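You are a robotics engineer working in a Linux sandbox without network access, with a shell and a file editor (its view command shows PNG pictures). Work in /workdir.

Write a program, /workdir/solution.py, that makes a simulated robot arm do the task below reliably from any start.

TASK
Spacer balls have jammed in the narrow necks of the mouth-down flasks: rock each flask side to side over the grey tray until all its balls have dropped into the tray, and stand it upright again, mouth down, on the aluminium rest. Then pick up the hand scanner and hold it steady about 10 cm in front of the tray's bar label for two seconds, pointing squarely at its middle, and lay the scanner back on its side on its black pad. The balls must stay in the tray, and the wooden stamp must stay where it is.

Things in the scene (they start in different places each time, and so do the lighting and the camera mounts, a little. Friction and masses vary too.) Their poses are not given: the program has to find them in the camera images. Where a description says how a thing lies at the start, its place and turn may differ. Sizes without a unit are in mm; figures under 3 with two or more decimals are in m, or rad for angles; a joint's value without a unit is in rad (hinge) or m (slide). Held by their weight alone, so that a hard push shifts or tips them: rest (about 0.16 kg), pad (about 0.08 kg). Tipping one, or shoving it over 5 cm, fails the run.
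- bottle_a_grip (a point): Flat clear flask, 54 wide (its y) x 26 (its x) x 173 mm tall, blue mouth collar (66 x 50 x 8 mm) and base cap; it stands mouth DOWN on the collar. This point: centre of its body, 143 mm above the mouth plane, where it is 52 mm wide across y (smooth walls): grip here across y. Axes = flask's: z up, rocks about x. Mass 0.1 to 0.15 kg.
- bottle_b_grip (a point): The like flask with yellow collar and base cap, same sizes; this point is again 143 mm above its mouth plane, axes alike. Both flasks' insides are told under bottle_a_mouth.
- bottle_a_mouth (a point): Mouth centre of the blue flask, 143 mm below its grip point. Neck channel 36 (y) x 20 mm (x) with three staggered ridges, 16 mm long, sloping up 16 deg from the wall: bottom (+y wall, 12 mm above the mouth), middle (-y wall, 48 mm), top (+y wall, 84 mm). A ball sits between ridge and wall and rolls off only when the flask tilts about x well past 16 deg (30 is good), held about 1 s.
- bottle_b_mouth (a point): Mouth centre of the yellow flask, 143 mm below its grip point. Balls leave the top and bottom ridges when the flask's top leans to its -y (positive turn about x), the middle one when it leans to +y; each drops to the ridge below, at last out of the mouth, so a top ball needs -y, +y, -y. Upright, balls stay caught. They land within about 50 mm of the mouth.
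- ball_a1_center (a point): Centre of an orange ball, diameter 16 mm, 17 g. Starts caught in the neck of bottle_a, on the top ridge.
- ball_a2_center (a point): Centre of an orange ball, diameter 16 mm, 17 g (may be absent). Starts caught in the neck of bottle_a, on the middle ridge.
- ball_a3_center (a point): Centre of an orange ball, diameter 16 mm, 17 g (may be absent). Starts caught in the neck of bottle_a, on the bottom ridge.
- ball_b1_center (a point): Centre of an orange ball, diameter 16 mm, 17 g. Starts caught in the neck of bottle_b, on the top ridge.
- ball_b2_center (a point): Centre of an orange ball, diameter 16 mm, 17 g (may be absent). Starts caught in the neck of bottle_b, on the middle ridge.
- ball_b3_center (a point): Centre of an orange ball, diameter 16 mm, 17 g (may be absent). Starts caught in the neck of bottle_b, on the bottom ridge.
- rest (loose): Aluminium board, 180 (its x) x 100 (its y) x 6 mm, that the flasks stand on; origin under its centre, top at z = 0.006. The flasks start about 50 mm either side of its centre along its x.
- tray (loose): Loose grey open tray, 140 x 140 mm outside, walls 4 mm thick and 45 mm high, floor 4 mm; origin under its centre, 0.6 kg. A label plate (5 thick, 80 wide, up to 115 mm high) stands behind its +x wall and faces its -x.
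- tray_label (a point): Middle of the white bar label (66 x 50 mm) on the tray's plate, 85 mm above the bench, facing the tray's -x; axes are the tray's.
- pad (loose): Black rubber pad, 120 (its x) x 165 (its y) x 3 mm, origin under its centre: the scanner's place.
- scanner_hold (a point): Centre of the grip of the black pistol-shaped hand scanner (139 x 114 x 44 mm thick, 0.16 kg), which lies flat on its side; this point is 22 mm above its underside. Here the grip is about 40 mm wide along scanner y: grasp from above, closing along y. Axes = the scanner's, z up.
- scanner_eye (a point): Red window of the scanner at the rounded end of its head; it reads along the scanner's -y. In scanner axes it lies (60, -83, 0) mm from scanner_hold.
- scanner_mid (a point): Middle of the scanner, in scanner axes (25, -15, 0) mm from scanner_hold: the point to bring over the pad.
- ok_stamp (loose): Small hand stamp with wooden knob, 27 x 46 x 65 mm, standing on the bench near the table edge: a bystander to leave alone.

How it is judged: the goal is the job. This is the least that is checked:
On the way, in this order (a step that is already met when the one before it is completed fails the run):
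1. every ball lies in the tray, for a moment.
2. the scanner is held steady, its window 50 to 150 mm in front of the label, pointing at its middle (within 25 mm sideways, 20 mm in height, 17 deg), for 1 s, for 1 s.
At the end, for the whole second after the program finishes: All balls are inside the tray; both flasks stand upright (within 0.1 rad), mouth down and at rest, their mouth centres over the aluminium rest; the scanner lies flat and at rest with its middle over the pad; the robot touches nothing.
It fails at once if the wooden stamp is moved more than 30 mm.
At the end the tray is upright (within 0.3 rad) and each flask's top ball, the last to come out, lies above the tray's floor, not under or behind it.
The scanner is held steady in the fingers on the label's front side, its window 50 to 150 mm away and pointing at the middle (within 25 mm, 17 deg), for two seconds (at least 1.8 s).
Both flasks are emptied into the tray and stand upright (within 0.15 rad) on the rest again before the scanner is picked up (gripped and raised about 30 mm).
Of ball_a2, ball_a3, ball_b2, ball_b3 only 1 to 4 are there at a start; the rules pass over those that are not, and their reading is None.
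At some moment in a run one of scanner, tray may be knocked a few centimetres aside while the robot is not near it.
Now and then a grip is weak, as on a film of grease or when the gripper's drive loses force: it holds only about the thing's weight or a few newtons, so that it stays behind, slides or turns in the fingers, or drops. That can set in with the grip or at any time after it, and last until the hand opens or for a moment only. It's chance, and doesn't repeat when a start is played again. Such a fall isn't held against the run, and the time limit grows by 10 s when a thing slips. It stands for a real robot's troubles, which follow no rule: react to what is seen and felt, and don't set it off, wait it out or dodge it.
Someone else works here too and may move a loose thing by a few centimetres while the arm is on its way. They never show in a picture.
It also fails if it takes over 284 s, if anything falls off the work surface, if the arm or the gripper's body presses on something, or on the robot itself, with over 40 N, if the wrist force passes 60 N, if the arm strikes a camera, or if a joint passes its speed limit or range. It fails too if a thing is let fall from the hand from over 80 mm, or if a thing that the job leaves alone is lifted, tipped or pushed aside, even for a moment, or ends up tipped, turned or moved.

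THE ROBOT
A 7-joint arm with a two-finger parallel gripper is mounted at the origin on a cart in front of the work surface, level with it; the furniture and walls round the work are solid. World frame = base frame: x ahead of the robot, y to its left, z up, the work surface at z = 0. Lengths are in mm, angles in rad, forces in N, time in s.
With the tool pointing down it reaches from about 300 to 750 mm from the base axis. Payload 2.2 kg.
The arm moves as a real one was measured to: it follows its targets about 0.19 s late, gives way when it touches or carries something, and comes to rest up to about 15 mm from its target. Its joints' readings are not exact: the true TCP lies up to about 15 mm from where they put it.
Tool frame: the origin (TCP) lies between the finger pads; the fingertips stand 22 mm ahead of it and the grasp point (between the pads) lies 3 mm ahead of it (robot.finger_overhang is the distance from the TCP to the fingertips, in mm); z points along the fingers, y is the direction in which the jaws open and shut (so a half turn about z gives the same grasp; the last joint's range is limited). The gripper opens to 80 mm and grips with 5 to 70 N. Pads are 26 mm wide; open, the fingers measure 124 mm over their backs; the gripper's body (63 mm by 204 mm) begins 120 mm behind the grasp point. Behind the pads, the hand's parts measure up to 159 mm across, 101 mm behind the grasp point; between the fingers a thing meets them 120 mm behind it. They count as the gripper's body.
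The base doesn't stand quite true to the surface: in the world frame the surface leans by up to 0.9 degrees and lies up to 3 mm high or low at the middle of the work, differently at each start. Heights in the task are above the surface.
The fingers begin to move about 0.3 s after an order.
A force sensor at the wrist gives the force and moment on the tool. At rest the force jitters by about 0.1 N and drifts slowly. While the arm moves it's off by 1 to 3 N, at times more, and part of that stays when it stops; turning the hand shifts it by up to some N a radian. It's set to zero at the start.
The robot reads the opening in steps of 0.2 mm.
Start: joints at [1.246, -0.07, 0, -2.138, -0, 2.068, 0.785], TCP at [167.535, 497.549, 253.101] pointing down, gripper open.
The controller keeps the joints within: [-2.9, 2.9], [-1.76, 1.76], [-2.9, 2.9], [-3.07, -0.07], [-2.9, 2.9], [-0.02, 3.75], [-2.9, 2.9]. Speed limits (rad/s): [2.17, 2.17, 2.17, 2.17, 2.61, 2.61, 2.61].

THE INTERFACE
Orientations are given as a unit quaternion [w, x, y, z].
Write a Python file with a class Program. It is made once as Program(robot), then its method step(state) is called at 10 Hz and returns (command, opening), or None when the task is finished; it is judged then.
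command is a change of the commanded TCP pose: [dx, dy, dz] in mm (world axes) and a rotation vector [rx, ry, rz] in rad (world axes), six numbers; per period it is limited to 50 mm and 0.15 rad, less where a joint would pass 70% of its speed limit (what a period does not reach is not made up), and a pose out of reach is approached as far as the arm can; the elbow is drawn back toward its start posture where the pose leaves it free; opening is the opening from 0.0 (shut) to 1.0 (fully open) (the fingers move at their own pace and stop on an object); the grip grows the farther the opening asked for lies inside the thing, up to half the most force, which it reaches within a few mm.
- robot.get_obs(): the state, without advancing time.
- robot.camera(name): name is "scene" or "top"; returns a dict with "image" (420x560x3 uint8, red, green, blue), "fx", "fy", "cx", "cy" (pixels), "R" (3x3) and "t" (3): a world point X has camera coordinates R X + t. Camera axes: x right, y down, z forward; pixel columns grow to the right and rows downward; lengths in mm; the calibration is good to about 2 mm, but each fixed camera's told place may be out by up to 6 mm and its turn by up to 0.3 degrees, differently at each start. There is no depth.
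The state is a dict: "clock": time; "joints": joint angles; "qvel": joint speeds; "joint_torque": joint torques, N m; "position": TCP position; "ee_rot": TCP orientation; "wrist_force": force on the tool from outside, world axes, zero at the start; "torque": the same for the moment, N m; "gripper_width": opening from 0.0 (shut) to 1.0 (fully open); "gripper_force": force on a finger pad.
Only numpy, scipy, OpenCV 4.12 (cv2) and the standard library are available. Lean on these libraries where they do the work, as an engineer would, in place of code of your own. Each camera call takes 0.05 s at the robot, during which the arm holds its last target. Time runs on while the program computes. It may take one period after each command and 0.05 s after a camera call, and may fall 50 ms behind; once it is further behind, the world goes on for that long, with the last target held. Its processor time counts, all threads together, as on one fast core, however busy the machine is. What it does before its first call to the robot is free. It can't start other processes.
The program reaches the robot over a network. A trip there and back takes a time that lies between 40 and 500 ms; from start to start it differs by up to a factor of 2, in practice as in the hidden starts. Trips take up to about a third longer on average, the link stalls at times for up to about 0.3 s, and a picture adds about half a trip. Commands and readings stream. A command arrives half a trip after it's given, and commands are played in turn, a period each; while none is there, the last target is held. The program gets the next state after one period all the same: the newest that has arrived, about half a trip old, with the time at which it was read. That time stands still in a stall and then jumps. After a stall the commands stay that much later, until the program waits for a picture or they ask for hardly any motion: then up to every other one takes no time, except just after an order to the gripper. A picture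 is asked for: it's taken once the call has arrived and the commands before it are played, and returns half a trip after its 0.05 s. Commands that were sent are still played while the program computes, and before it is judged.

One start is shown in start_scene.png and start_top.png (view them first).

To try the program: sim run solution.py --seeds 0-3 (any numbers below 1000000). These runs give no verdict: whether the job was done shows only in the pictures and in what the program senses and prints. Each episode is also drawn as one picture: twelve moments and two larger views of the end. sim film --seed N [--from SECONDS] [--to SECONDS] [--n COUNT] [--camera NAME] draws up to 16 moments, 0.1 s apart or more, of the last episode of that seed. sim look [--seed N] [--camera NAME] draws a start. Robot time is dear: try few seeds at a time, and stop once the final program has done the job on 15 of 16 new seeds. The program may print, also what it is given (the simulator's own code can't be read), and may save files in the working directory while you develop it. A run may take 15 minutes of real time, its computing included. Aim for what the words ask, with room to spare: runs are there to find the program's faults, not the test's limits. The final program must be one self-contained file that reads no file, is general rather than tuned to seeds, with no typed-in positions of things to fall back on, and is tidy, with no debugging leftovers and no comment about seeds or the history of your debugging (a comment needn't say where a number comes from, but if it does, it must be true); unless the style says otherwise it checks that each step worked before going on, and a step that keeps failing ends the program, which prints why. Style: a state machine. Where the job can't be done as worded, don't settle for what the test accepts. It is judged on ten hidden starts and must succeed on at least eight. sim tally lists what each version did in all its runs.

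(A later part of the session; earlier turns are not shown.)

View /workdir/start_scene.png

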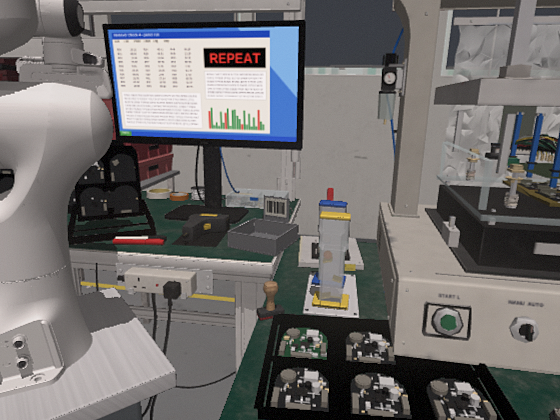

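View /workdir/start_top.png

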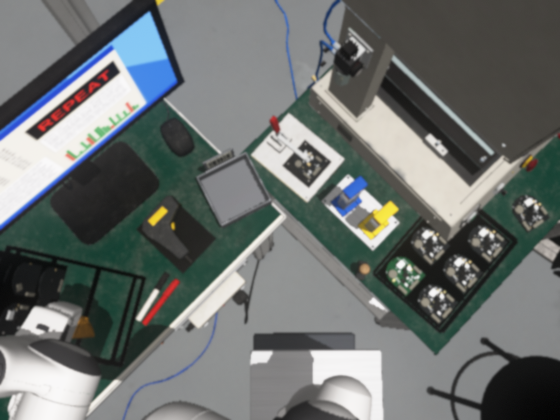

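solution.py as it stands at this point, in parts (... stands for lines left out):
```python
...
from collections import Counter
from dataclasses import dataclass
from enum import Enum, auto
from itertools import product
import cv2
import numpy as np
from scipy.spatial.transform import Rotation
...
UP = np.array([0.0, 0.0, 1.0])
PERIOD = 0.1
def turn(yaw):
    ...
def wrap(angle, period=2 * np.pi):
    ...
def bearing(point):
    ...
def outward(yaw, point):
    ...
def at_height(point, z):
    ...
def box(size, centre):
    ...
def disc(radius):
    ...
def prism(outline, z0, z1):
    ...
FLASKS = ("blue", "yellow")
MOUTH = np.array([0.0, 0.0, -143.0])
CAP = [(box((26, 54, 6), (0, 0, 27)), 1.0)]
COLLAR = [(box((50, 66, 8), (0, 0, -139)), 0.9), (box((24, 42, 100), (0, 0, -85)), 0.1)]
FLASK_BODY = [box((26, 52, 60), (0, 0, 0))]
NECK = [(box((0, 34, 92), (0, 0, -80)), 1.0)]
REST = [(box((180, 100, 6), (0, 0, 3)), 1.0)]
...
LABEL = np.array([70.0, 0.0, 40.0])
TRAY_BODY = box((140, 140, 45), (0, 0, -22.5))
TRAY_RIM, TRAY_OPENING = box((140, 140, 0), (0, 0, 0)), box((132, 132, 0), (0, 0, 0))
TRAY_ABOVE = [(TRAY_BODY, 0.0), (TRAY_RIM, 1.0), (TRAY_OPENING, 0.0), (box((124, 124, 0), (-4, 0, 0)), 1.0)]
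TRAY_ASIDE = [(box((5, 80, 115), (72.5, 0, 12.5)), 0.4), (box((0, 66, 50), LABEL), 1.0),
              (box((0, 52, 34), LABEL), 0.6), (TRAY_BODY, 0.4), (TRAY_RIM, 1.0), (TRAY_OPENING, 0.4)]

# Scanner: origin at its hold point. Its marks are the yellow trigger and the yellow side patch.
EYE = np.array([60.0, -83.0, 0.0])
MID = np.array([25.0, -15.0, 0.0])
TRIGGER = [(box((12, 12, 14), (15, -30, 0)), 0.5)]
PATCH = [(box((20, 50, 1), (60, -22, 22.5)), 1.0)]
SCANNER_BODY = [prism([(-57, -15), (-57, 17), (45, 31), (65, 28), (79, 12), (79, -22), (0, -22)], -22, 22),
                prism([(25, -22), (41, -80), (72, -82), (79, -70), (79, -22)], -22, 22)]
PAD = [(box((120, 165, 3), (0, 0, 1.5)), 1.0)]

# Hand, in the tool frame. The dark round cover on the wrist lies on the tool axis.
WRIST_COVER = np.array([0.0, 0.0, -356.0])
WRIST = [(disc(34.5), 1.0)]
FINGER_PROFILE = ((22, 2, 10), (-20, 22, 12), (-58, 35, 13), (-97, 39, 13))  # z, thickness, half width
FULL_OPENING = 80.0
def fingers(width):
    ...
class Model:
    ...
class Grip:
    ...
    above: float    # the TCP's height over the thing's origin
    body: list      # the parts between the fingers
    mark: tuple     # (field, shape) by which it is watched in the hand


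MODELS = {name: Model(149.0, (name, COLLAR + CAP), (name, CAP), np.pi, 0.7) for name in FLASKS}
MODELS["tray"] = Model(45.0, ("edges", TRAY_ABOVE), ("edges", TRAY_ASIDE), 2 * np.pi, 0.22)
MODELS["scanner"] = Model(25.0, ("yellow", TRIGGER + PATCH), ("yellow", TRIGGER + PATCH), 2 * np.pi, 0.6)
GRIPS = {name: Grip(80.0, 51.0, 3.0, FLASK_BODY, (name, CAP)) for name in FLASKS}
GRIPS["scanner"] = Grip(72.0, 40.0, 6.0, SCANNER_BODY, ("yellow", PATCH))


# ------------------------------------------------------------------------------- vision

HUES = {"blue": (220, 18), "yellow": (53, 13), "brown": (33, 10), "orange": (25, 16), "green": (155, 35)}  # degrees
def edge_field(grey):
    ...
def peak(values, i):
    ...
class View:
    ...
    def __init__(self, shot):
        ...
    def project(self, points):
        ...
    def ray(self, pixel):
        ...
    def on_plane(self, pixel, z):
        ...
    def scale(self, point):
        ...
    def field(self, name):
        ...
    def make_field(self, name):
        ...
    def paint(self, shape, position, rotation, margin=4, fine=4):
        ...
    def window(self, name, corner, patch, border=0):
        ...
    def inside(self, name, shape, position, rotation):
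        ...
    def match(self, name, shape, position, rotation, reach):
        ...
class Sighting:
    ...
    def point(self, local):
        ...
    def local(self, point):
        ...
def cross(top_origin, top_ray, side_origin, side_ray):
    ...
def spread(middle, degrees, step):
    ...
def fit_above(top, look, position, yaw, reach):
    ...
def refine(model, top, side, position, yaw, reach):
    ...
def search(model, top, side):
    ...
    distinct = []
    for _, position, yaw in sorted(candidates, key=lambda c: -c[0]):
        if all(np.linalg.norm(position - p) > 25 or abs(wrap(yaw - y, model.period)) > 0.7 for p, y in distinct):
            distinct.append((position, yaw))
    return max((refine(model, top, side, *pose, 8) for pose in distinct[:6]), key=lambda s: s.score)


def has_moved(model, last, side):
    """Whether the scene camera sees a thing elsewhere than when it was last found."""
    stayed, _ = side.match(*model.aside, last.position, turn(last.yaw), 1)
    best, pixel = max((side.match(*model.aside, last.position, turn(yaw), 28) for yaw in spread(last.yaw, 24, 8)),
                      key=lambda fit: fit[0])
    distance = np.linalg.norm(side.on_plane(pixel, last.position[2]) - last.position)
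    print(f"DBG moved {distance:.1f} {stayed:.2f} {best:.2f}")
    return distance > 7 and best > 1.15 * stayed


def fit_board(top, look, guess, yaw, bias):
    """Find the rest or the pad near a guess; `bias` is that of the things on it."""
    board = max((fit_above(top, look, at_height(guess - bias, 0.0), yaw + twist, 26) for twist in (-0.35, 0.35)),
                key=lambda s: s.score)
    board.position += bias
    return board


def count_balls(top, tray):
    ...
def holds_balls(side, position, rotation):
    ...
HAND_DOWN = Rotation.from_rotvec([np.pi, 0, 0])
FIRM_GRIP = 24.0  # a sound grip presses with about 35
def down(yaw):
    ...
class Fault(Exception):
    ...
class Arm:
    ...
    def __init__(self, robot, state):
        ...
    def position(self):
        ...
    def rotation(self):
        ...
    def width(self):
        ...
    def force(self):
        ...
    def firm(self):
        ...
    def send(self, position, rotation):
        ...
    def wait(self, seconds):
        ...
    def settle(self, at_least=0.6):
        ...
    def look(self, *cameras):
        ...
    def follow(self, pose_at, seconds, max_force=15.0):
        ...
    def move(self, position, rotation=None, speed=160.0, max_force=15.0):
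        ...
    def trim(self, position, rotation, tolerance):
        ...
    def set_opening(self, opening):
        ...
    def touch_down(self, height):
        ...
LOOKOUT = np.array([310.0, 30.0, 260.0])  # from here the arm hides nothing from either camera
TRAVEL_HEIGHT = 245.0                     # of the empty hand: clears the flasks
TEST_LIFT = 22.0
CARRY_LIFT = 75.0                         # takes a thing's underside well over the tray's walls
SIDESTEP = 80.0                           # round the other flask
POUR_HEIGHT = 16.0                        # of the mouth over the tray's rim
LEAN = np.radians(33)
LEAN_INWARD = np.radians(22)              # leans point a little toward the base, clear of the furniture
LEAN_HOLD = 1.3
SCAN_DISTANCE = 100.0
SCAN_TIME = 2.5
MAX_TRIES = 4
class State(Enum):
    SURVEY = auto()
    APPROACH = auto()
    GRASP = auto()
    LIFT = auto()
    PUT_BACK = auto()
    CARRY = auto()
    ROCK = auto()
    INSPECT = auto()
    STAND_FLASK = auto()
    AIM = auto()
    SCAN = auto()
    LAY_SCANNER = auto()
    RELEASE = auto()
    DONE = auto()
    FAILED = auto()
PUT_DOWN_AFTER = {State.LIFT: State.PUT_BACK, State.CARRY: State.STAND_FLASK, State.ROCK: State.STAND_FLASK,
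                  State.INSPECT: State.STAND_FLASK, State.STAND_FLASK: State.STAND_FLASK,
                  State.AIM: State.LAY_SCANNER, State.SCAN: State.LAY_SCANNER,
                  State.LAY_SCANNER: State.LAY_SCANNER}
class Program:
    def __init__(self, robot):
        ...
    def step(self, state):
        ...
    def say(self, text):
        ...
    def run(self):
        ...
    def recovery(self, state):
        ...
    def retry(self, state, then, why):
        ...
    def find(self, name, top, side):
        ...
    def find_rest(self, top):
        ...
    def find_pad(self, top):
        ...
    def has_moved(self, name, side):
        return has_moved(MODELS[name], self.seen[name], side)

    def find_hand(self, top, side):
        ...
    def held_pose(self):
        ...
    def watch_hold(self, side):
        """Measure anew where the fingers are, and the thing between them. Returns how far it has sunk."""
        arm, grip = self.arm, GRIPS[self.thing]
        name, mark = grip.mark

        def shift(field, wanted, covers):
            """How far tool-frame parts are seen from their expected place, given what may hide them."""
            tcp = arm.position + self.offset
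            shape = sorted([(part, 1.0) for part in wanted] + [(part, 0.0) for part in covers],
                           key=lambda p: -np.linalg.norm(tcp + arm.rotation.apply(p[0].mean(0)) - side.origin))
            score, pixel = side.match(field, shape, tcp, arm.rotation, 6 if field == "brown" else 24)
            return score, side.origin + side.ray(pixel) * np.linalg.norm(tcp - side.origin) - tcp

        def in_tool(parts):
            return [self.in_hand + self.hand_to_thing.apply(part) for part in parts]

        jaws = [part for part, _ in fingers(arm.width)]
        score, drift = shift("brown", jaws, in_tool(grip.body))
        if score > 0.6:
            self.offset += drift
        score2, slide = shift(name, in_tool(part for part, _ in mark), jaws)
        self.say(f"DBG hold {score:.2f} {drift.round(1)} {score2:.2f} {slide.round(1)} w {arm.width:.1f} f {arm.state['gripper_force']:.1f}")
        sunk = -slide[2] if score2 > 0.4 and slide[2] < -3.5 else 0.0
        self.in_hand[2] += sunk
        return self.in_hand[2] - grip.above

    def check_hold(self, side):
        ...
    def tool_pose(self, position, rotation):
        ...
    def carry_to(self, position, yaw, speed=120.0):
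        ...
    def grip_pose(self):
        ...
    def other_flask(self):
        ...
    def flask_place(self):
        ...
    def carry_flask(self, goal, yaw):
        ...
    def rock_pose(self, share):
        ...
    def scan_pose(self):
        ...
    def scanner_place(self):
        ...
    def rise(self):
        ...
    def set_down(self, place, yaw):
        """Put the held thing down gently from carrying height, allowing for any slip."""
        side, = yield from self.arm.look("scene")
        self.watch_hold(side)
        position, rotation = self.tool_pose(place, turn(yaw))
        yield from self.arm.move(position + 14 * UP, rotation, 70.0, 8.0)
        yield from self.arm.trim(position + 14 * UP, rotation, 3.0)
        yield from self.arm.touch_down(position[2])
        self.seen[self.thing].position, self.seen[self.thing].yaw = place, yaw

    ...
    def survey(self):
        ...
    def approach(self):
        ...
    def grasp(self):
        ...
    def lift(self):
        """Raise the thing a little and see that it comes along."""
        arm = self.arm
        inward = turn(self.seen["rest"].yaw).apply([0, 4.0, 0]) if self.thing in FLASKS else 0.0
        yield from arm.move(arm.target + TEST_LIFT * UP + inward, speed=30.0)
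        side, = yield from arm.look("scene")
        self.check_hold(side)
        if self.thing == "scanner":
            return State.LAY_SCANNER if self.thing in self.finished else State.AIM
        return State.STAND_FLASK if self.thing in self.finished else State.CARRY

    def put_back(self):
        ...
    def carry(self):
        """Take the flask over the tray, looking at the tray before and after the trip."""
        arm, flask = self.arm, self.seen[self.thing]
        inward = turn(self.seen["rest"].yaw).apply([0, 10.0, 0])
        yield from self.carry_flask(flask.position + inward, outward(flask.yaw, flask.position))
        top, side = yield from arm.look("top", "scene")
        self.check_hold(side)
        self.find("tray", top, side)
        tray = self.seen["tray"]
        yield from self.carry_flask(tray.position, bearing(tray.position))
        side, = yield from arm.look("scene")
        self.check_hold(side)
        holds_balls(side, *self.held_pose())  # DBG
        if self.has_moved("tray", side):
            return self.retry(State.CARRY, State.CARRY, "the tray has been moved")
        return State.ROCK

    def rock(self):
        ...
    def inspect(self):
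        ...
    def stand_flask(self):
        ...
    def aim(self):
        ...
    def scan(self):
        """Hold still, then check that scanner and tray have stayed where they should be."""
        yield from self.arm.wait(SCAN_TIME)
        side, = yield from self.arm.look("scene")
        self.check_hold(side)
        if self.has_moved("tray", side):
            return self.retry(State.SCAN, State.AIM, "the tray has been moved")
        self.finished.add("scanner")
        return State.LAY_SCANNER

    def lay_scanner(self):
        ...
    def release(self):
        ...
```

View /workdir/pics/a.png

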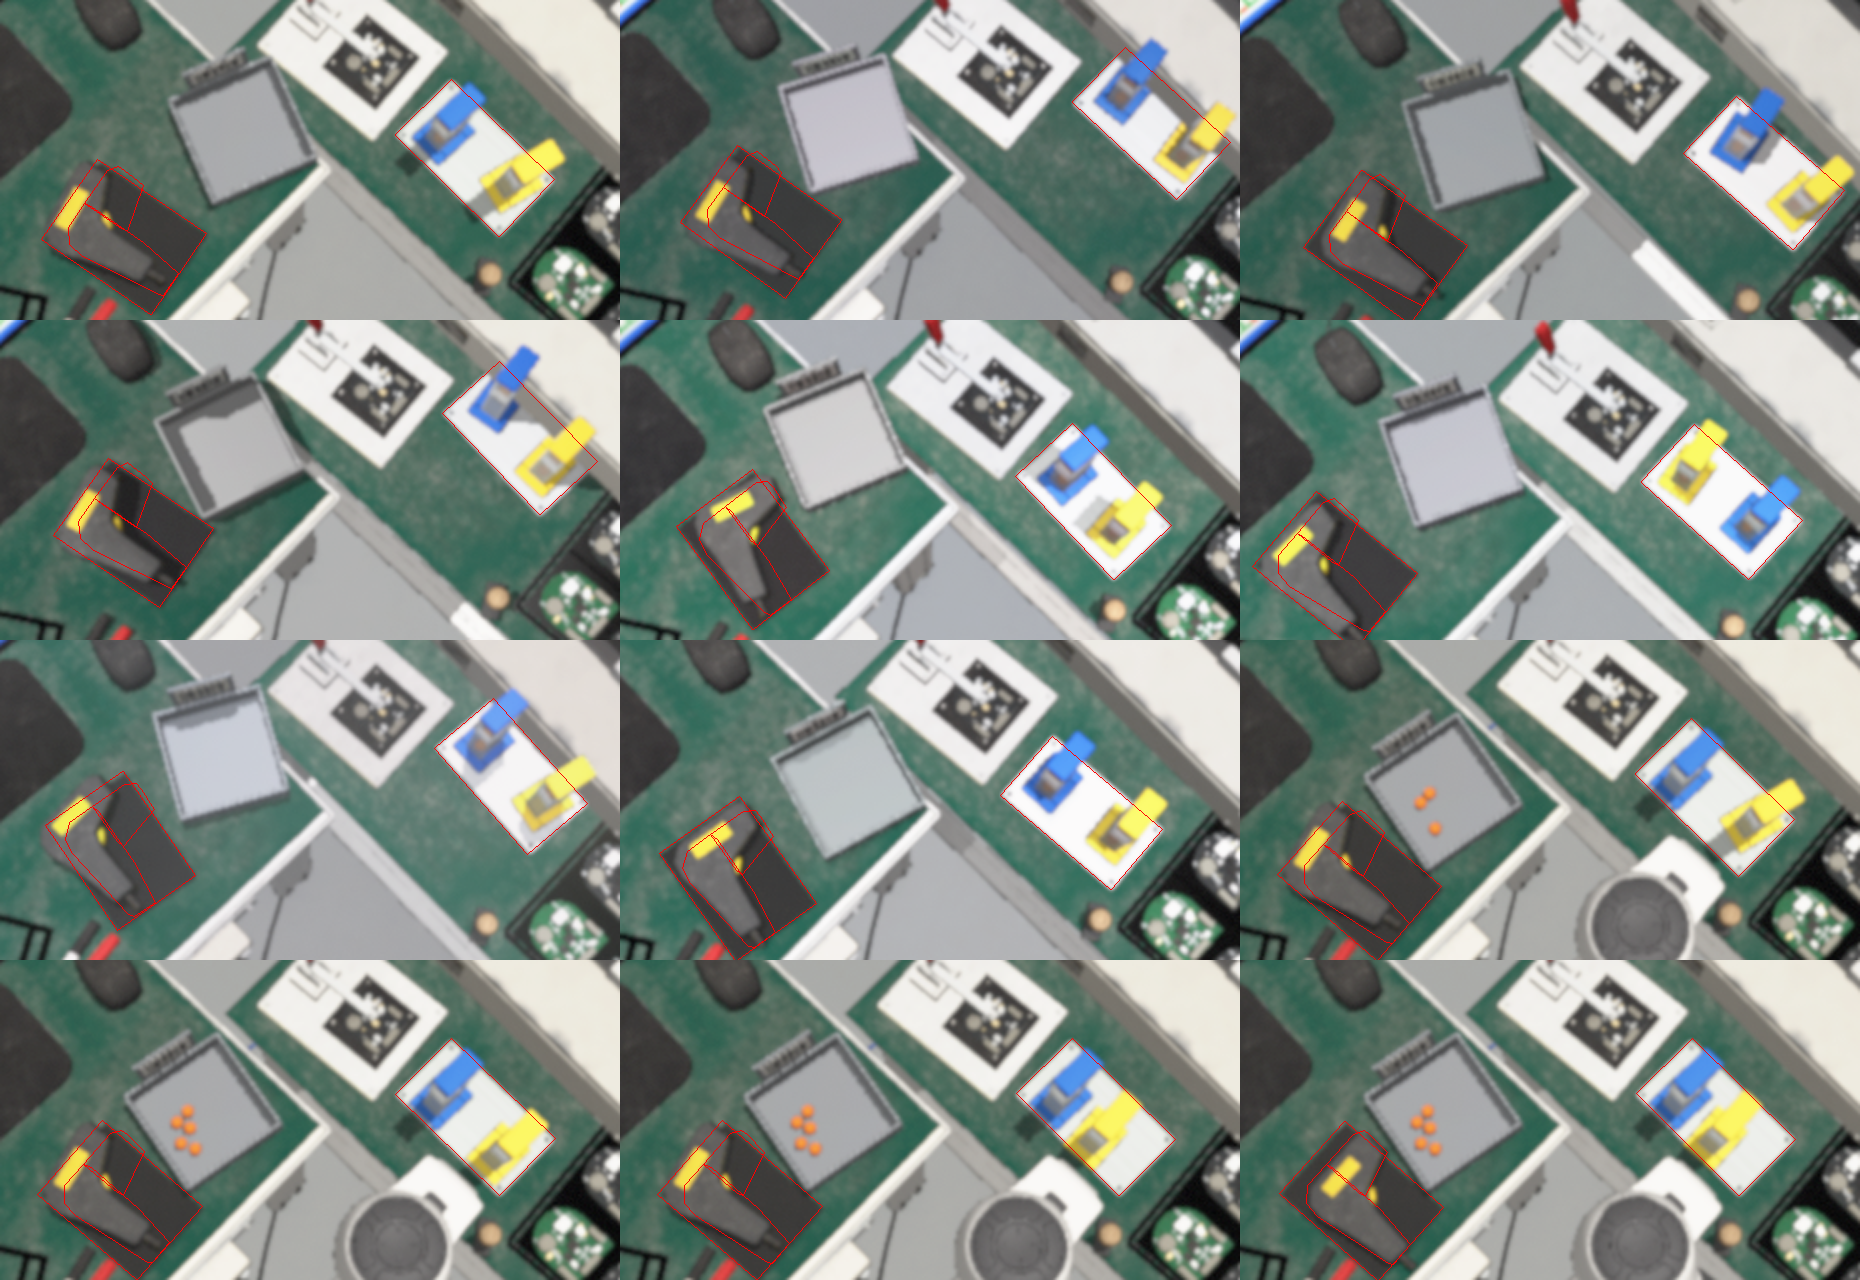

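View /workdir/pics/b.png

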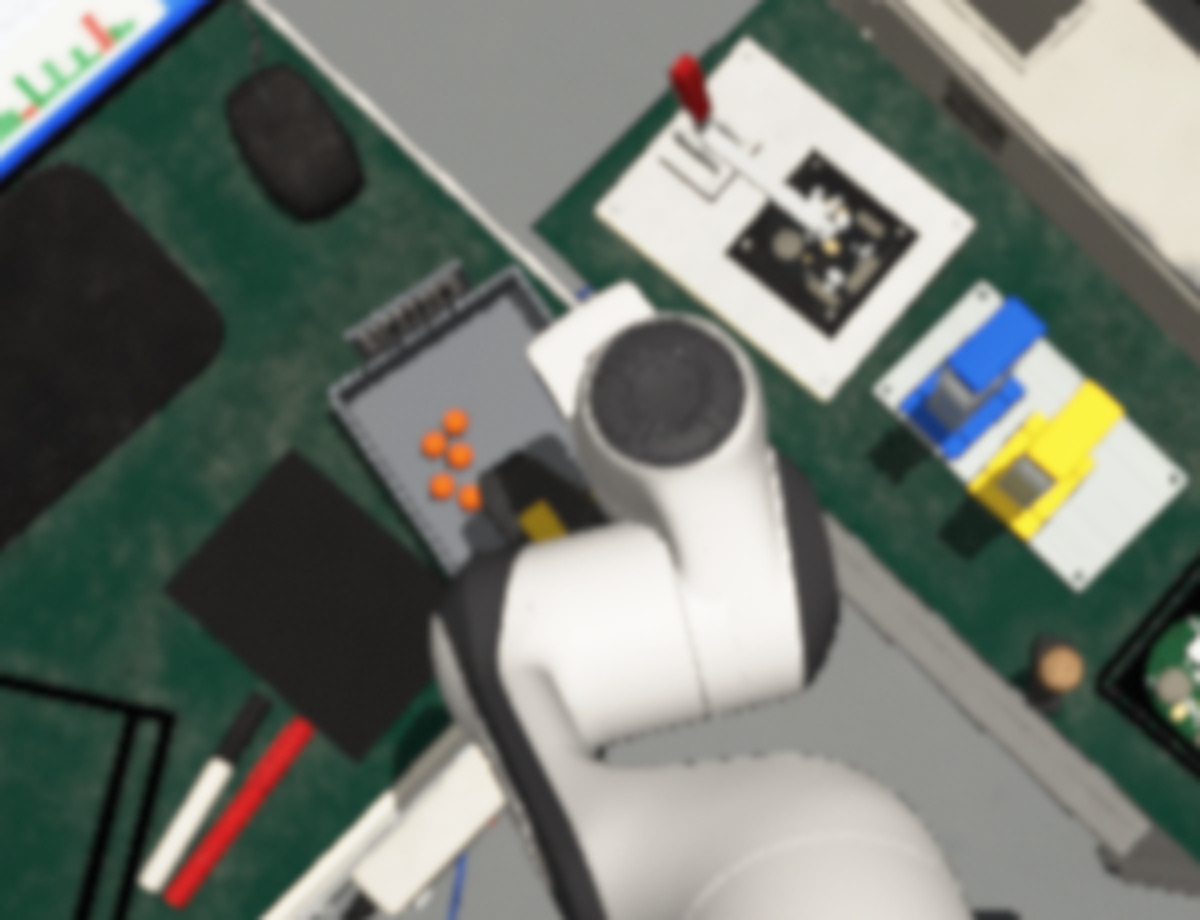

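```bash
cd /workdir; cat > ed.py <<'E'
class Ed:
    def __enter__(s): s.s=open('solution.py').read(); return s
    def __exit__(s,t,*a):
        if t is None: open('solution.py','w').write(s.s); open('dev.py','w').write(s.s+open('tail.py').read())
    def rep(s,a,b):
        assert s.s.count(a)==1,(s.s.count(a),a); s.s=s.s.replace(a,b)
    def between(s,a,b,new):
        i=s.s.index(a); j=s.s.index(b,i); s.s=s.s[:i]+new+s.s[j:]
E
python3 - <<'E'
from ed import Ed
with Ed() as e:
    e.between("def has_moved(model","def fit_board",'''def has_moved(view, look, position, yaw):
    """Whether a (field, shape) now fits clearly better somewhere else than at its last pose."""
    stayed, _ = view.match(*look, position, turn(yaw), 1)
    best, pixel = max((view.match(*look, position, turn(y), 28) for y in spread(yaw, 24, 8)), key=lambda fit: fit[0])
    distance = np.linalg.norm(view.on_plane(pixel, position[2]) - position)
    print(f"DBG moved {distance:.1f} {stayed:.2f} {best:.2f}")
    return distance > 7 and best > 1.15 * stayed


''')
    e.rep('''        return has_moved(MODELS[name], self.seen[name], side)
''','''        last = self.seen[name]
        return has_moved(side, MODELS[name].aside, last.position, last.yaw)

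    def tray_has_moved(self, top):
        tray = self.seen["tray"]
        return has_moved(top, MODELS["tray"].above, tray.position - tray.bias, tray.yaw)
''')
    e.rep('("yellow", TRIGGER + PATCH), ("yellow", TRIGGER + PATCH)','("yellow", PATCH), ("yellow", TRIGGER + PATCH)')
    e.rep("(15, -30, 0)), 0.5)","(15, -29, 0)), 0.7)")
    e.rep('''  # DBG top
        self.check_hold(side)
        if self.has_moved("tray", side):''','''
        self.check_hold(side)
        if self.tray_has_moved(top):''')
    e.rep('''        side, = yield from self.arm.look("scene")
        self.check_hold(side)
        if self.has_moved("tray", side):
            return self.retry(State.SCAN''','''        top, side = yield from self.arm.look("top", "scene")
        self.check_hold(side)
        self.find_pad(top)
        self.say(f"DBG pad {self.seen['pad']}")
        if self.tray_has_moved(top):
            return self.retry(State.SCAN''')
    e.between("        sunk = -slide[2]","        return self.in_hand[2]",'''        if score2 > 0.4:
            along = arm.rotation.apply([1, 0, 0])
            if slide[2] < -3.5:
                self.in_hand[2] -= slide[2]
            if abs(along @ side.ray(side.project(arm.position))) < 0.6:
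                self.in_hand[0] += np.clip(slide @ along, -15, 15)
''')
E
python3 t3.py | cut -d'|' -f4 | head -12; time sim run dev.py --seeds 2-5
```

```text
 scanner [389. 343.  24.] 63 0.86 
 scanner [397. 335.  21.] 60 0.90 
 scanner [392. 321.  34.] 60 0.89 
 scanner [415. 352.  27.] 59 0.84 
 scanner [418. 343.  25.] 26 0.88 
 scanner [393. 378.  28.] 49 0.87 
 scanner [410. 362.  32.] 50 0.86 
 scanner [387. 331.  26.] 34 0.87 
 scanner [387. 346.  24.] 60 0.86 
 scanner [387. 348.  24.] 58 0.86 
 scanner [387. 348.  24.] 58 0.86 
 scanner [371. 321.  23.] 50 0.85 
seed 2: ran (160.31 s, 1.18 s of it while the program computed)
  peaks (forces smoothed over 0.04 s; joint_speed as a share of its limit): {'wrist_N': 5.52, 'joint_speed': 0.45}; upsets: ['tray was moved 19 mm at 26.5 s', 'tray knocked at 44.7 s']
  printed:
    d/run_1799222157969484.pkl
       3.7 s  DBG blue [ 596. -132.  144.] 50 0.91 | yellow [ 511. -188.  143.] 44 0.94 | tray [543. 212.  45.] 25 0.40 | scanner [416. 353.  27.] 58 0.85 | rest [ 552. -158.   -6.] 41 0.38 | pad [444. 336.   2.] 145 0.50
       3.7 s  0.0 balls in the tray; finished: []
       8.1 s  DBG hand 0.41 0.94 offset [-1.3 13.4 -5.6]
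    DBG moved 0.8 0.92 0.93
    DBG moved 0.8 0.92 0.93
      18.6 s  DBG in hand [-0.6 -0.   1.3] w 51.2 F [0.1 0.1 0.1]
      20.4 s  DBG hold 0.91 [ 0.2 -0.3 -0.1] 0.91 [-1.1  1.7  1. ] w 51.2 f 34.8
      22.2 s  DBG hold 0.92 [-0.3  0.6  0.6] 0.92 [-1.1  1.3  0.2] w 51.2 f 34.8
      26.0 s  DBG hold 0.93 [-2.6  2.1  2.7] 0.92 [-0.1  0.  -0.3] w 51.2 f 34.8
    DBG red 0.097
    DBG moved 0.5 0.36 0.36
      46.0 s  DBG hold 0.80 [ 0.3 -0.3 -0.9] 0.93 [ 0.3 -0.2 -0.3] w 51.0 f 35.0
    DBG moved 0.3 0.94 0.93
    DBG red 0.004
      50.0 s  DBG hold 0.91 [ 2.1 -2.7 -1.5] 0.93 [ 0.4 -0.5 -0. ] w 51.0 f 35.0
    DBG touch 1.1 mm, 4.0 N
      62.0 s  DBG blue [ 583. -115.  144.] 39 0.93 | yellow [ 511. -188.  143.] 44 0.94 | tray [533. 238.  45.] 31 0.46 | scanner [413. 356.  27.] 58 0.84 | rest [ 551. -158.   -6.] 40 0.38 | pad [434. 345.   2.] 137 0.49
      62.0 s  1.2 balls in the tray; finished: ['blue']
      65.3 s  DBG hand 0.43 0.92 offset [-1.9 12.1 -5.1]
    DBG moved 0.3 0.94 0.94
    DBG moved 0.4 0.94 0.94
      72.1 s  DBG in hand [-0.   0.   3.9] w 51.0 F [-0.5 -0.1  1.2]
      73.8 s  DBG hold 0.92 [-0.4  0.  -1.2] 0.92 [-1.   1.6  1.2] w 51.0 f 34.9
      75.8 s  DBG hold 0.91 [ 0.5 -0.3  1. ] 0.93 [-1.1  1.4  0.5] w 51.0 f 34.9
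      80.7 s  DBG hold 0.93 [-3.8  2.8  2.3] 0.86 [ 0.2 -0.1 -0.1] w 51.0 f 34.9
    DBG red 0.100
    DBG moved 0.7 0.40 0.40
     100.7 s  DBG hold 0.69 [ 0.2 -0.2 -0.4] 0.92 [ 1.4 -0.9  0.5] w 51.0 f 34.9
    DBG moved 0.5 0.93 0.92
    DBG red 0.004
     105.9 s  DBG hold 0.92 [ 2.6 -3.6 -2. ] 0.91 [-0.5  0.6  0.2] w 51.0 f 34.9
    DBG touch -0.2 mm, 3.9 N
     117.9 s  DBG blue [ 583. -115.  144.] 39 0.93 | yellow [ 510. -180.  143.] 40 0.94 | tray [533. 238.  45.] 31 0.45 | scanner [413. 356.  27.] 58 0.85 | rest [ 551. -158.   -6.] 40 0.38 | pad [434. 345.   2.] 137 0.48
     117.9 s  3.4 balls in the tray; finished: ['blue', 'yellow']
     122.1 s  DBG hand 0.58 0.90 offset [-7.3 12.4 -4.4]
    DBG moved 0.1 0.88 0.88
    DBG moved 0.1 0.88 0.89
     129.0 s  DBG in hand [0.2 0.  6.6] w 40.7 F [-0.4 -0.4  0.7]
     130.7 s  DBG hold 0.93 [ 0.1 -0.4 -1.4] 0.66 [ 2.5 -0.7  1.5] w 40.6 f 34.9
     133.0 s  DBG hold 0.90 [-0.1  0.3  0.8] 0.72 [ 1.8 -0.8  0.3] w 40.6 f 34.9
    DBG moved 1.9 0.46 0.45
     136.3 s  DBG hold 0.94 [ 1.1 -0.9 -0.8] 0.84 [-3.6  3.1  2.4] w 40.6 f 34.9
    DBG moved 2.6 0.26 0.26
     142.2 s  DBG hold 0.94 [-0.3 -0.1 -0.8] 0.86 [-1.6  1.9  2.6] w 40.6 f 34.9
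     142.2 s  DBG pad Sighting(position=array([433.60479649, 343.3634434 ,   2.13620199]), yaw=np.float64(2.386050737671411), score=0.5323949456214905, bias=None)
    DBG moved 2.3 0.26 0.26
     145.6 s  DBG hold 0.89 [-1.3  1.2  2.8] 0.77 [ 1.1 -1.  -1.9] w 40.6 f 34.9
    DBG touch 0.1 mm, 6.3 N
     158.8 s  DBG blue [ 583. -115.  144.] 39 0.93 | yellow [ 509. -180.  143.] 40 0.94 | tray [533. 238.  45.] 31 0.44 | scanner [407. 328.  26.] 47 0.86 | rest [ 551. -158.   -6.] 40 0.38 | pad [436. 342.   1.] 136 0.51
     158.8 s  3.4 balls in the tray; finished: ['blue', 'scanner', 'yellow']
     158.8 s  done
seed 3: ran (167.2 s, 1.04 s of it while the program computed)
  peaks (forces smoothed over 0.04 s; joint_speed as a share of its limit): {'wrist_N': 5.51, 'joint_speed': 0.46}; upsets: ['tray was moved 25 mm at 22.9 s', 'tray knocked at 26.4 s']
  printed:
    d/run_1799222158008166.pkl
       3.6 s  DBG blue [ 579. -135.  145.] 49 0.91 | yellow [ 503. -208.  144.] 53 0.93 | tray [541. 212.  42.] 17 0.33 | scanner [397. 335.  21.] 61 0.90 | rest [ 543. -170.   -4.] 45 0.38 | pad [427. 324.  -4.] 145 0.53
       3.6 s  0.0 balls in the tray; finished: []
       7.5 s  DBG hand 0.39 0.95 offset [-3.6 10.3 -5.8]
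    DBG moved 1.0 0.93 0.92
    DBG moved 1.1 0.93 0.92
      18.0 s  DBG in hand [ 0.  -0.   3.3] w 51.0 F [ 0.2 -0.3 -0.6]
      19.7 s  DBG hold 0.92 [ 0.1 -0.2 -0.4] 0.92 [-0.9  1.2  0.5] w 51.0 f 34.7
      21.4 s  DBG hold 0.94 [-0.3  0.5  0.7] 0.91 [-1.2  1.2 -0.6] w 51.0 f 34.7
      25.1 s  DBG hold 0.93 [-1.9  1.1 -1.2] 0.86 [-0.3  0.  -1.1] w 51.0 f 34.7
    DBG red 0.119
    DBG moved 22.5 0.27 0.33
      25.1 s  CARRY (blue): the tray has been moved
      29.1 s  DBG hold 0.93 [ 1.5 -1.5  1.3] 0.91 [-1.4  1.5 -0.8] w 51.0 f 34.9
      33.2 s  DBG hold 0.93 [-1.9  1.  -1.3] 0.85 [ 0.1 -0.2 -1. ] w 51.0 f 34.9
    DBG red 0.120
    DBG moved 1.6 0.32 0.32
      53.0 s  DBG hold 0.67 [ 0.1 -0.1 -0.3] 0.86 [ 0.7 -0.6 -1. ] w 51.0 f 34.9
    DBG moved 0.3 0.93 0.93
    DBG red 0.018
      57.2 s  DBG hold 0.91 [ 1.8 -1.8  1.4] 0.91 [-1.6  1.7 -0.6] w 51.0 f 34.9
    DBG touch 0.4 mm, 6.1 N
      69.7 s  DBG blue [ 569. -125.  145.] 45 0.91 | yellow [ 503. -208.  144.] 52 0.93 | tray [523. 239.  42.] 32 0.37 | scanner [392. 348.  20.] 55 0.87 | rest [ 543. -170.   -4.] 45 0.37 | pad [420. 338.  -5.] 138 0.50
      69.7 s  2.3 balls in the tray; finished: ['blue']
      72.8 s  DBG hand 0.42 0.96 offset [-4.1  9.  -4.7]
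    DBG moved 0.4 0.92 0.92
    DBG moved 0.5 0.92 0.92
      79.5 s  DBG in hand [-0.1  0.   4.1] w 51.2 F [-0.6 -0.2  1.6]
      81.1 s  DBG hold 0.93 [-0.1 -0.3 -0.9] 0.89 [-0.6  1.   0.6] w 51.2 f 34.7
      83.0 s  DBG hold 0.94 [-0.   0.3  0.8] 0.89 [-0.9  1.  -0.4] w 51.2 f 34.7
      88.1 s  DBG hold 0.92 [-2.7  1.4 -2.1] 0.84 [ 0.  -0.  -0.2] w 51.2 f 34.7
    DBG red 0.117
    DBG moved 1.2 0.32 0.32
     107.8 s  DBG hold 0.70 [ 0.4 -0.2  0.3] 0.83 [ 0.5 -0.5 -1.2] w 51.2 f 34.7
    DBG moved 0.6 0.93 0.93
    DBG red 0.007
     113.1 s  DBG hold 0.93 [ 2.1 -2.   1.7] 0.89 [-0.9  0.8 -1. ] w 51.2 f 34.7
    DBG touch -0.2 mm, 6.2 N
     125.6 s  DBG blue [ 569. -125.  145.] 45 0.90 | yellow [ 501. -197.  144.] 44 0.93 | tray [523. 239.  42.] 32 0.37 | scanner [392. 345.  20.] 59 0.87 | rest [ 542. -169.   -4.] 45 0.38 | pad [416. 339.  -5.] 138 0.50
     125.6 s  4.0 balls in the tray; finished: ['blue', 'yellow']
     129.4 s  DBG hand 0.60 0.88 offset [-7.9  6.5 -7.7]
    DBG moved 0.6 0.90 0.91
    DBG moved 0.6 0.89 0.92
     136.5 s  DBG in hand [-0.6  0.   6.4] w 39.9 F [-0.6  0.1  0.4]
     138.2 s  DBG hold 0.91 [ 0.5 -0.6 -1. ] 0.67 [ 1.4 -0.4  0.9] w 39.9 f 35.3
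     140.3 s  DBG hold 0.93 [-0.7  0.3 -0.1] 0.73 [ 1.8 -0.8  0. ] w 39.9 f 35.3
    DBG moved 0.6 0.37 0.37
     143.3 s  DBG hold 0.94 [0.5 0.1 1.2] 0.83 [-5.   3.8  1.8] w 39.9 f 35.3
    DBG moved 3.4 0.34 0.34
     149.4 s  DBG hold 0.94 [ 0.1 -0.3 -0.7] 0.87 [-2.8  2.5  2.1] w 39.9 f 35.3
     149.4 s  DBG pad Sighting(position=array([416.35900854, 337.28492193,  -4.72644706]), yaw=np.float64(2.3886977573052297), score=0.4759000539779663, bias=None)
    DBG moved 1.1 0.37 0.37
     152.8 s  DBG hold 0.91 [-0.1  0.2  0.8] 0.74 [ 0.3 -0.7 -2.4] w 39.9 f 35.3
    DBG touch -0.4 mm, 5.7 N
     165.7 s  DBG blue [ 569. -125.  145.] 45 0.90 | yellow [ 501. -197.  144.] 43 0.93 | tray [523. 239.  42.] 32 0.37 | scanner [382. 327.  20.] 48 0.88 | rest [ 542. -169.   -4.] 45 0.38 | pad [419. 336.  -5.] 137 0.52
     165.7 s  4.1 balls in the tray; finished: ['blue', 'scanner', 'yellow']
     165.7 s  done
seed 4: ran (158.08 s, 1.26 s of it while the program computed)
  peaks (forces smoothed over 0.04 s; joint_speed as a share of its limit): {'wrist_N': 5.84, 'joint_speed': 0.42}
  printed:
    d/run_1799222157968447.pkl
       3.7 s  DBG blue [ 469. -152.  155.] 45 0.95 | yellow [533. -76. 154.] 52 0.90 | tray [555. 215.  48.] 17 0.42 | scanner [393. 380.  28.] 47 0.87 | rest [ 497. -118.    5.] 45 0.47 | pad [423. 365.   3.] 140 0.58
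       3.7 s  0.0 balls in the tray; finished: []
       7.7 s  DBG hand 0.52 0.92 offset [-5.8  8.7 -2.3]
    DBG moved 3.1 0.88 0.89
    DBG moved 2.6 0.89 0.89
      18.1 s  DBG in hand [-0.9 -0.   2.5] w 51.0 F [0.4 0.5 0.2]
      19.8 s  DBG hold 0.92 [-0.1 -0.3 -0.8] 0.88 [-1.4  1.4  0. ] w 51.0 f 34.8
      21.8 s  DBG hold 0.91 [0.1 0.1 0.7] 0.91 [-1.6  1.4 -0.8] w 51.0 f 34.8
      25.1 s  DBG hold 0.90 [-3.   1.9 -0.8] 0.82 [ 0.5 -0.5 -1.1] w 51.0 f 34.8
    DBG red 0.121
    DBG moved 0.8 0.35 0.35
      45.0 s  DBG hold 0.83 [ 0.6 -0.5 -0.4] 0.91 [ 0.6 -0.5 -0.7] w 51.0 f 35.0
    DBG moved 1.2 0.93 0.92
    DBG red 0.016
      48.8 s  DBG hold 0.92 [ 2.1 -1.7  1.5] 0.90 [ 0.5 -0.9 -1.5] w 51.0 f 35.0
    DBG touch 0.6 mm, 4.5 N
      60.4 s  DBG blue [ 469. -152.  155.] 45 0.95 | yellow [529. -70. 154.] 46 0.91 | tray [555. 216.  48.] 17 0.41 | scanner [393. 379.  28.] 49 0.87 | rest [ 497. -118.    5.] 45 0.46 | pad [423. 365.   3.] 140 0.58
      60.4 s  2.8 balls in the tray; finished: ['yellow']
      63.3 s  DBG hand 0.50 0.93 offset [-6.6  6.7 -1.6]
    DBG moved 2.1 0.94 0.93
    DBG moved 2.1 0.94 0.93
      70.1 s  DBG in hand [-0.2  0.   3.6] w 50.2 F [0.4 0.4 0.6]
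      71.9 s  DBG hold 0.93 [-0.4 -0.1 -1.2] 0.94 [-0.   0.3  0.5] w 50.2 f 35.0
      73.9 s  DBG hold 0.95 [ 0.4 -0.2  0.9] 0.94 [-0.4  0.3 -0.5] w 50.2 f 35.0
      78.6 s  DBG hold 0.91 [-3.2  2.1 -0.7] 0.89 [ 0.1 -0.4 -1.6] w 50.2 f 35.0
    DBG red 0.124
    DBG moved 0.8 0.36 0.36
      98.4 s  DBG hold 0.80 [ 0.4 -0.3 -0.3] 0.90 [ 0.4 -0.9 -3.2] w 50.2 f 35.0
    DBG moved 0.3 0.91 0.90
    DBG red 0.018
     103.2 s  DBG hold 0.95 [ 2.6 -2.1  1.4] 0.95 [-1.   0.4 -2. ] w 50.2 f 35.0
    DBG touch 1.4 mm, 4.8 N
     114.9 s  DBG blue [ 456. -144.  155.] 45 0.95 | yellow [529. -70. 154.] 46 0.89 | tray [555. 216.  48.] 17 0.41 | scanner [393. 380.  28.] 47 0.88 | rest [ 497. -118.    5.] 45 0.48 | pad [423. 365.   3.] 140 0.58
     114.9 s  5.6 balls in the tray; finished: ['blue', 'yellow']
     119.0 s  DBG hand 0.62 0.91 offset [-11.    8.5  -3.6]
    DBG moved 0.5 0.86 0.87
    DBG moved 0.7 0.85 0.86
     125.8 s  DBG in hand [0.6 0.  6.7] w 39.3 F [-0.5  0.5  1.1]
     127.6 s  DBG hold 0.89 [ 0.2 -0.5 -1.3] 0.75 [ 2.6 -1.   0.2] w 39.3 f 36.2
     129.9 s  DBG hold 0.90 [0.1 0.2 0.8] 0.75 [ 2.5 -1.2 -0.7] w 39.3 f 36.2
    DBG moved 0.5 0.40 0.40
     133.6 s  DBG hold 0.92 [ 1.5 -1.1 -0.3] 0.73 [-1.2  1.7  2.5] w 39.3 f 36.2
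    DBG moved 0.8 0.25 0.25
     139.8 s  DBG hold 0.86 [0.3 0.2 1. ] 0.74 [-1.5  1.7  1.9] w 39.3 f 36.2
     139.8 s  DBG pad Sighting(position=array([424.09596605, 364.14243123,   2.69086901]), yaw=np.float64(2.4261983792025292), score=0.5084744095802307, bias=None)
    DBG moved 0.6 0.28 0.28
     143.0 s  DBG hold 0.90 [-2.3  0.8 -0.7] 0.70 [ 1.7 -0.8 -0.3] w 39.3 f 36.2
    DBG touch -0.6 mm, 6.8 N
     156.6 s  DBG blue [ 456. -144.  155.] 44 0.95 | yellow [529. -70. 154.] 46 0.89 | tray [555. 216.  48.] 17 0.41 | scanner [403. 353.  28.] 50 0.86 | rest [ 497. -119.    5.] 45 0.48 | pad [426. 363.   3.] 139 0.49
     156.6 s  5.6 balls in the tray; finished: ['blue', 'scanner', 'yellow']
     156.6 s  done
seed 5: ran (154.4 s, 0.68 s of it while the program computed)
  peaks (forces smoothed over 0.04 s; joint_speed as a share of its limit): {'wrist_N': 5.62, 'joint_speed': 0.46}; upsets: ['tray knocked at 44.3 s']
  printed:
    d/run_1799222158530647.pkl
       3.7 s  DBG blue [518. -74. 145.] 40 0.91 | yellow [ 451. -133.  145.] 46 0.92 | tray [565. 221.  45.] 22 0.42 | scanner [418. 343.  25.] 26 0.88 | rest [ 485. -104.   -4.] 41 0.45 | pad [433. 330.  -0.] 127 0.52
       3.7 s  0.0 balls in the tray; finished: []
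       6.9 s  DBG hand 0.50 0.93 offset [-1.9  8.2 -3.5]
    DBG moved 0.9 0.93 0.93
    DBG moved 0.7 0.93 0.93
      13.9 s  weak grip (22 N): gripping again
      16.7 s  DBG in hand [-0.6  0.   3.1] w 50.1 F [ 0.4 -0.1  0.1]
      18.4 s  DBG hold 0.91 [-0.3  0.  -0.9] 0.90 [ 0.7 -0.4  0.7] w 50.1 f 35.0
      20.2 s  DBG hold 0.89 [0.1 0.1 0.6] 0.93 [ 0.8 -0.7  0.3] w 50.1 f 35.0
      23.5 s  DBG hold 0.92 [-2.3  1.4 -1.2] 0.88 [ 0.6 -0.4  0.1] w 50.1 f 35.0
    DBG red 0.086
    DBG moved 0.3 0.40 0.40
      43.2 s  DBG hold 0.72 [ 0.4 -0.4 -0.4] 0.87 [ 1.  -0.7 -0.3] w 50.1 f 35.0
    DBG moved 0.2 0.92 0.92
    DBG red 0.014
      46.7 s  DBG hold 0.89 [ 2.  -1.6  1.6] 0.91 [ 0.6 -0.6 -0. ] w 50.1 f 35.0
    DBG touch 0.2 mm, 3.3 N
      58.2 s  DBG blue [521. -63. 145.] 41 0.91 | yellow [ 451. -133.  145.] 45 0.92 | tray [569. 206.  45.] 26 0.39 | scanner [419. 347.  25.] 21 0.87 | rest [ 485. -104.   -4.] 41 0.41 | pad [434. 330.  -0.] 127 0.51
      58.2 s  2.9 balls in the tray; finished: ['blue']
      61.1 s  DBG hand 0.49 0.82 offset [-1.9  6.6 -2.7]
    DBG moved 0.6 0.91 0.91
    DBG moved 2.1 0.90 0.90
      67.9 s  DBG in hand [-0.2  0.   3.2] w 50.2 F [ 0.4 -0.3  0.4]
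      69.5 s  DBG hold 0.94 [-0.5  0.1 -1.2] 0.89 [-0.1  0.3  0.6] w 50.2 f 34.9
      71.4 s  DBG hold 0.93 [ 0.3 -0.1  0.9] 0.92 [-0.3  0.1 -0.5] w 50.2 f 34.9
      75.7 s  DBG hold 0.91 [-3.   1.8 -1.9] 0.86 [ 0.4 -0.3 -0.4] w 50.2 f 34.9
    DBG red 0.088
    DBG moved 1.4 0.35 0.35
      95.4 s  DBG hold 0.73 [ 0.4 -0.3 -0.3] 0.87 [ 1.4 -1.1 -0.5] w 50.2 f 35.0
    DBG moved 0.4 0.93 0.93
    DBG red 0.008
     100.1 s  DBG hold 0.89 [ 2.6 -1.8  2.5] 0.89 [ 0.5 -0.8 -1.3] w 50.2 f 35.0
    DBG touch 0.2 mm, 6.3 N
     112.3 s  DBG blue [521. -62. 145.] 41 0.91 | yellow [ 446. -129.  145.] 40 0.92 | tray [569. 206.  45.] 26 0.39 | scanner [417. 343.  25.] 25 0.88 | rest [ 486. -104.   -4.] 41 0.42 | pad [433. 331.   0.] 127 0.51
     112.3 s  5.9 balls in the tray; finished: ['blue', 'yellow']
     116.2 s  DBG hand 0.61 0.93 offset [-5.5  6.9 -5.5]
    DBG moved 0.5 0.85 0.85
    DBG moved 0.6 0.84 0.84
     123.0 s  DBG in hand [0.6 0.  6.6] w 39.3 F [-0.1 -0.   0.1]
     124.6 s  DBG hold 0.86 [ 0.1 -0.2 -0.5] 0.84 [ 4.3 -2.  -0. ] w 39.3 f 36.0
     126.7 s  DBG hold 0.84 [0.1 0.1 0.8] 0.75 [ 2.6 -1.5 -1.1] w 39.3 f 36.0
    DBG moved 0.6 0.37 0.37
     130.7 s  DBG hold 0.95 [ 0.4 -0.5 -0.7] 0.80 [-3.3  3.3  2.8] w 39.3 f 36.0
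    DBG moved 0.5 0.34 0.34
     136.5 s  DBG hold 0.95 [-0.1 -0.1 -0.5] 0.82 [-1.8  2.2  2.7] w 39.3 f 36.0
     136.5 s  DBG pad Sighting(position=array([4.32607685e+02, 3.30325978e+02, 4.55387447e-02]), yaw=np.float64(2.2230231477734024), score=0.5250236392021179, bias=None)
    DBG moved 1.1 0.37 0.37
     140.0 s  DBG hold 0.87 [-0.5  0.6  1.3] 0.75 [ 0.7 -0.7 -1.5] w 39.3 f 36.0
    DBG touch -0.2 mm, 6.2 N
     152.9 s  DBG blue [521. -63. 145.] 41 0.91 | yellow [ 446. -129.  145.] 40 0.92 | tray [568. 206.  45.] 26 0.39 | scanner [405. 319.  25.] 39 0.87 | rest [ 485. -104.   -4.] 41 0.45 | pad [434. 330.  -0.] 127 0.48
     152.9 s  6.0 balls in the tray; finished: ['blue', 'scanner', 'yellow']
     152.9 s  done
seed 2 drawn, picture: /workdir/pics/film_16_2.png
seed 3 drawn, picture: /workdir/pics/film_16_3.png
seed 4 drawn, picture: /workdir/pics/film_16_4.png
seed 5 drawn, picture: /workdir/pics/film_16_5.png
4 run
Traceback (most recent call last):
  File "/workdir/t3.py", line 29, in <module>
    has_moved(MODELS['tray'],Sighting(*d['seen']['tray'],0),v)
    ~~~~~~~~~^^^^^^^^^^^^^^^^^^^^^^^^^^^^^^^^^^^^^^^^^^^^^^^^^
TypeError: has_moved() missing 1 required positional argument: 'yaw'

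real	7m10.811s
user	0m0.037s
sys	0m0.008s
```

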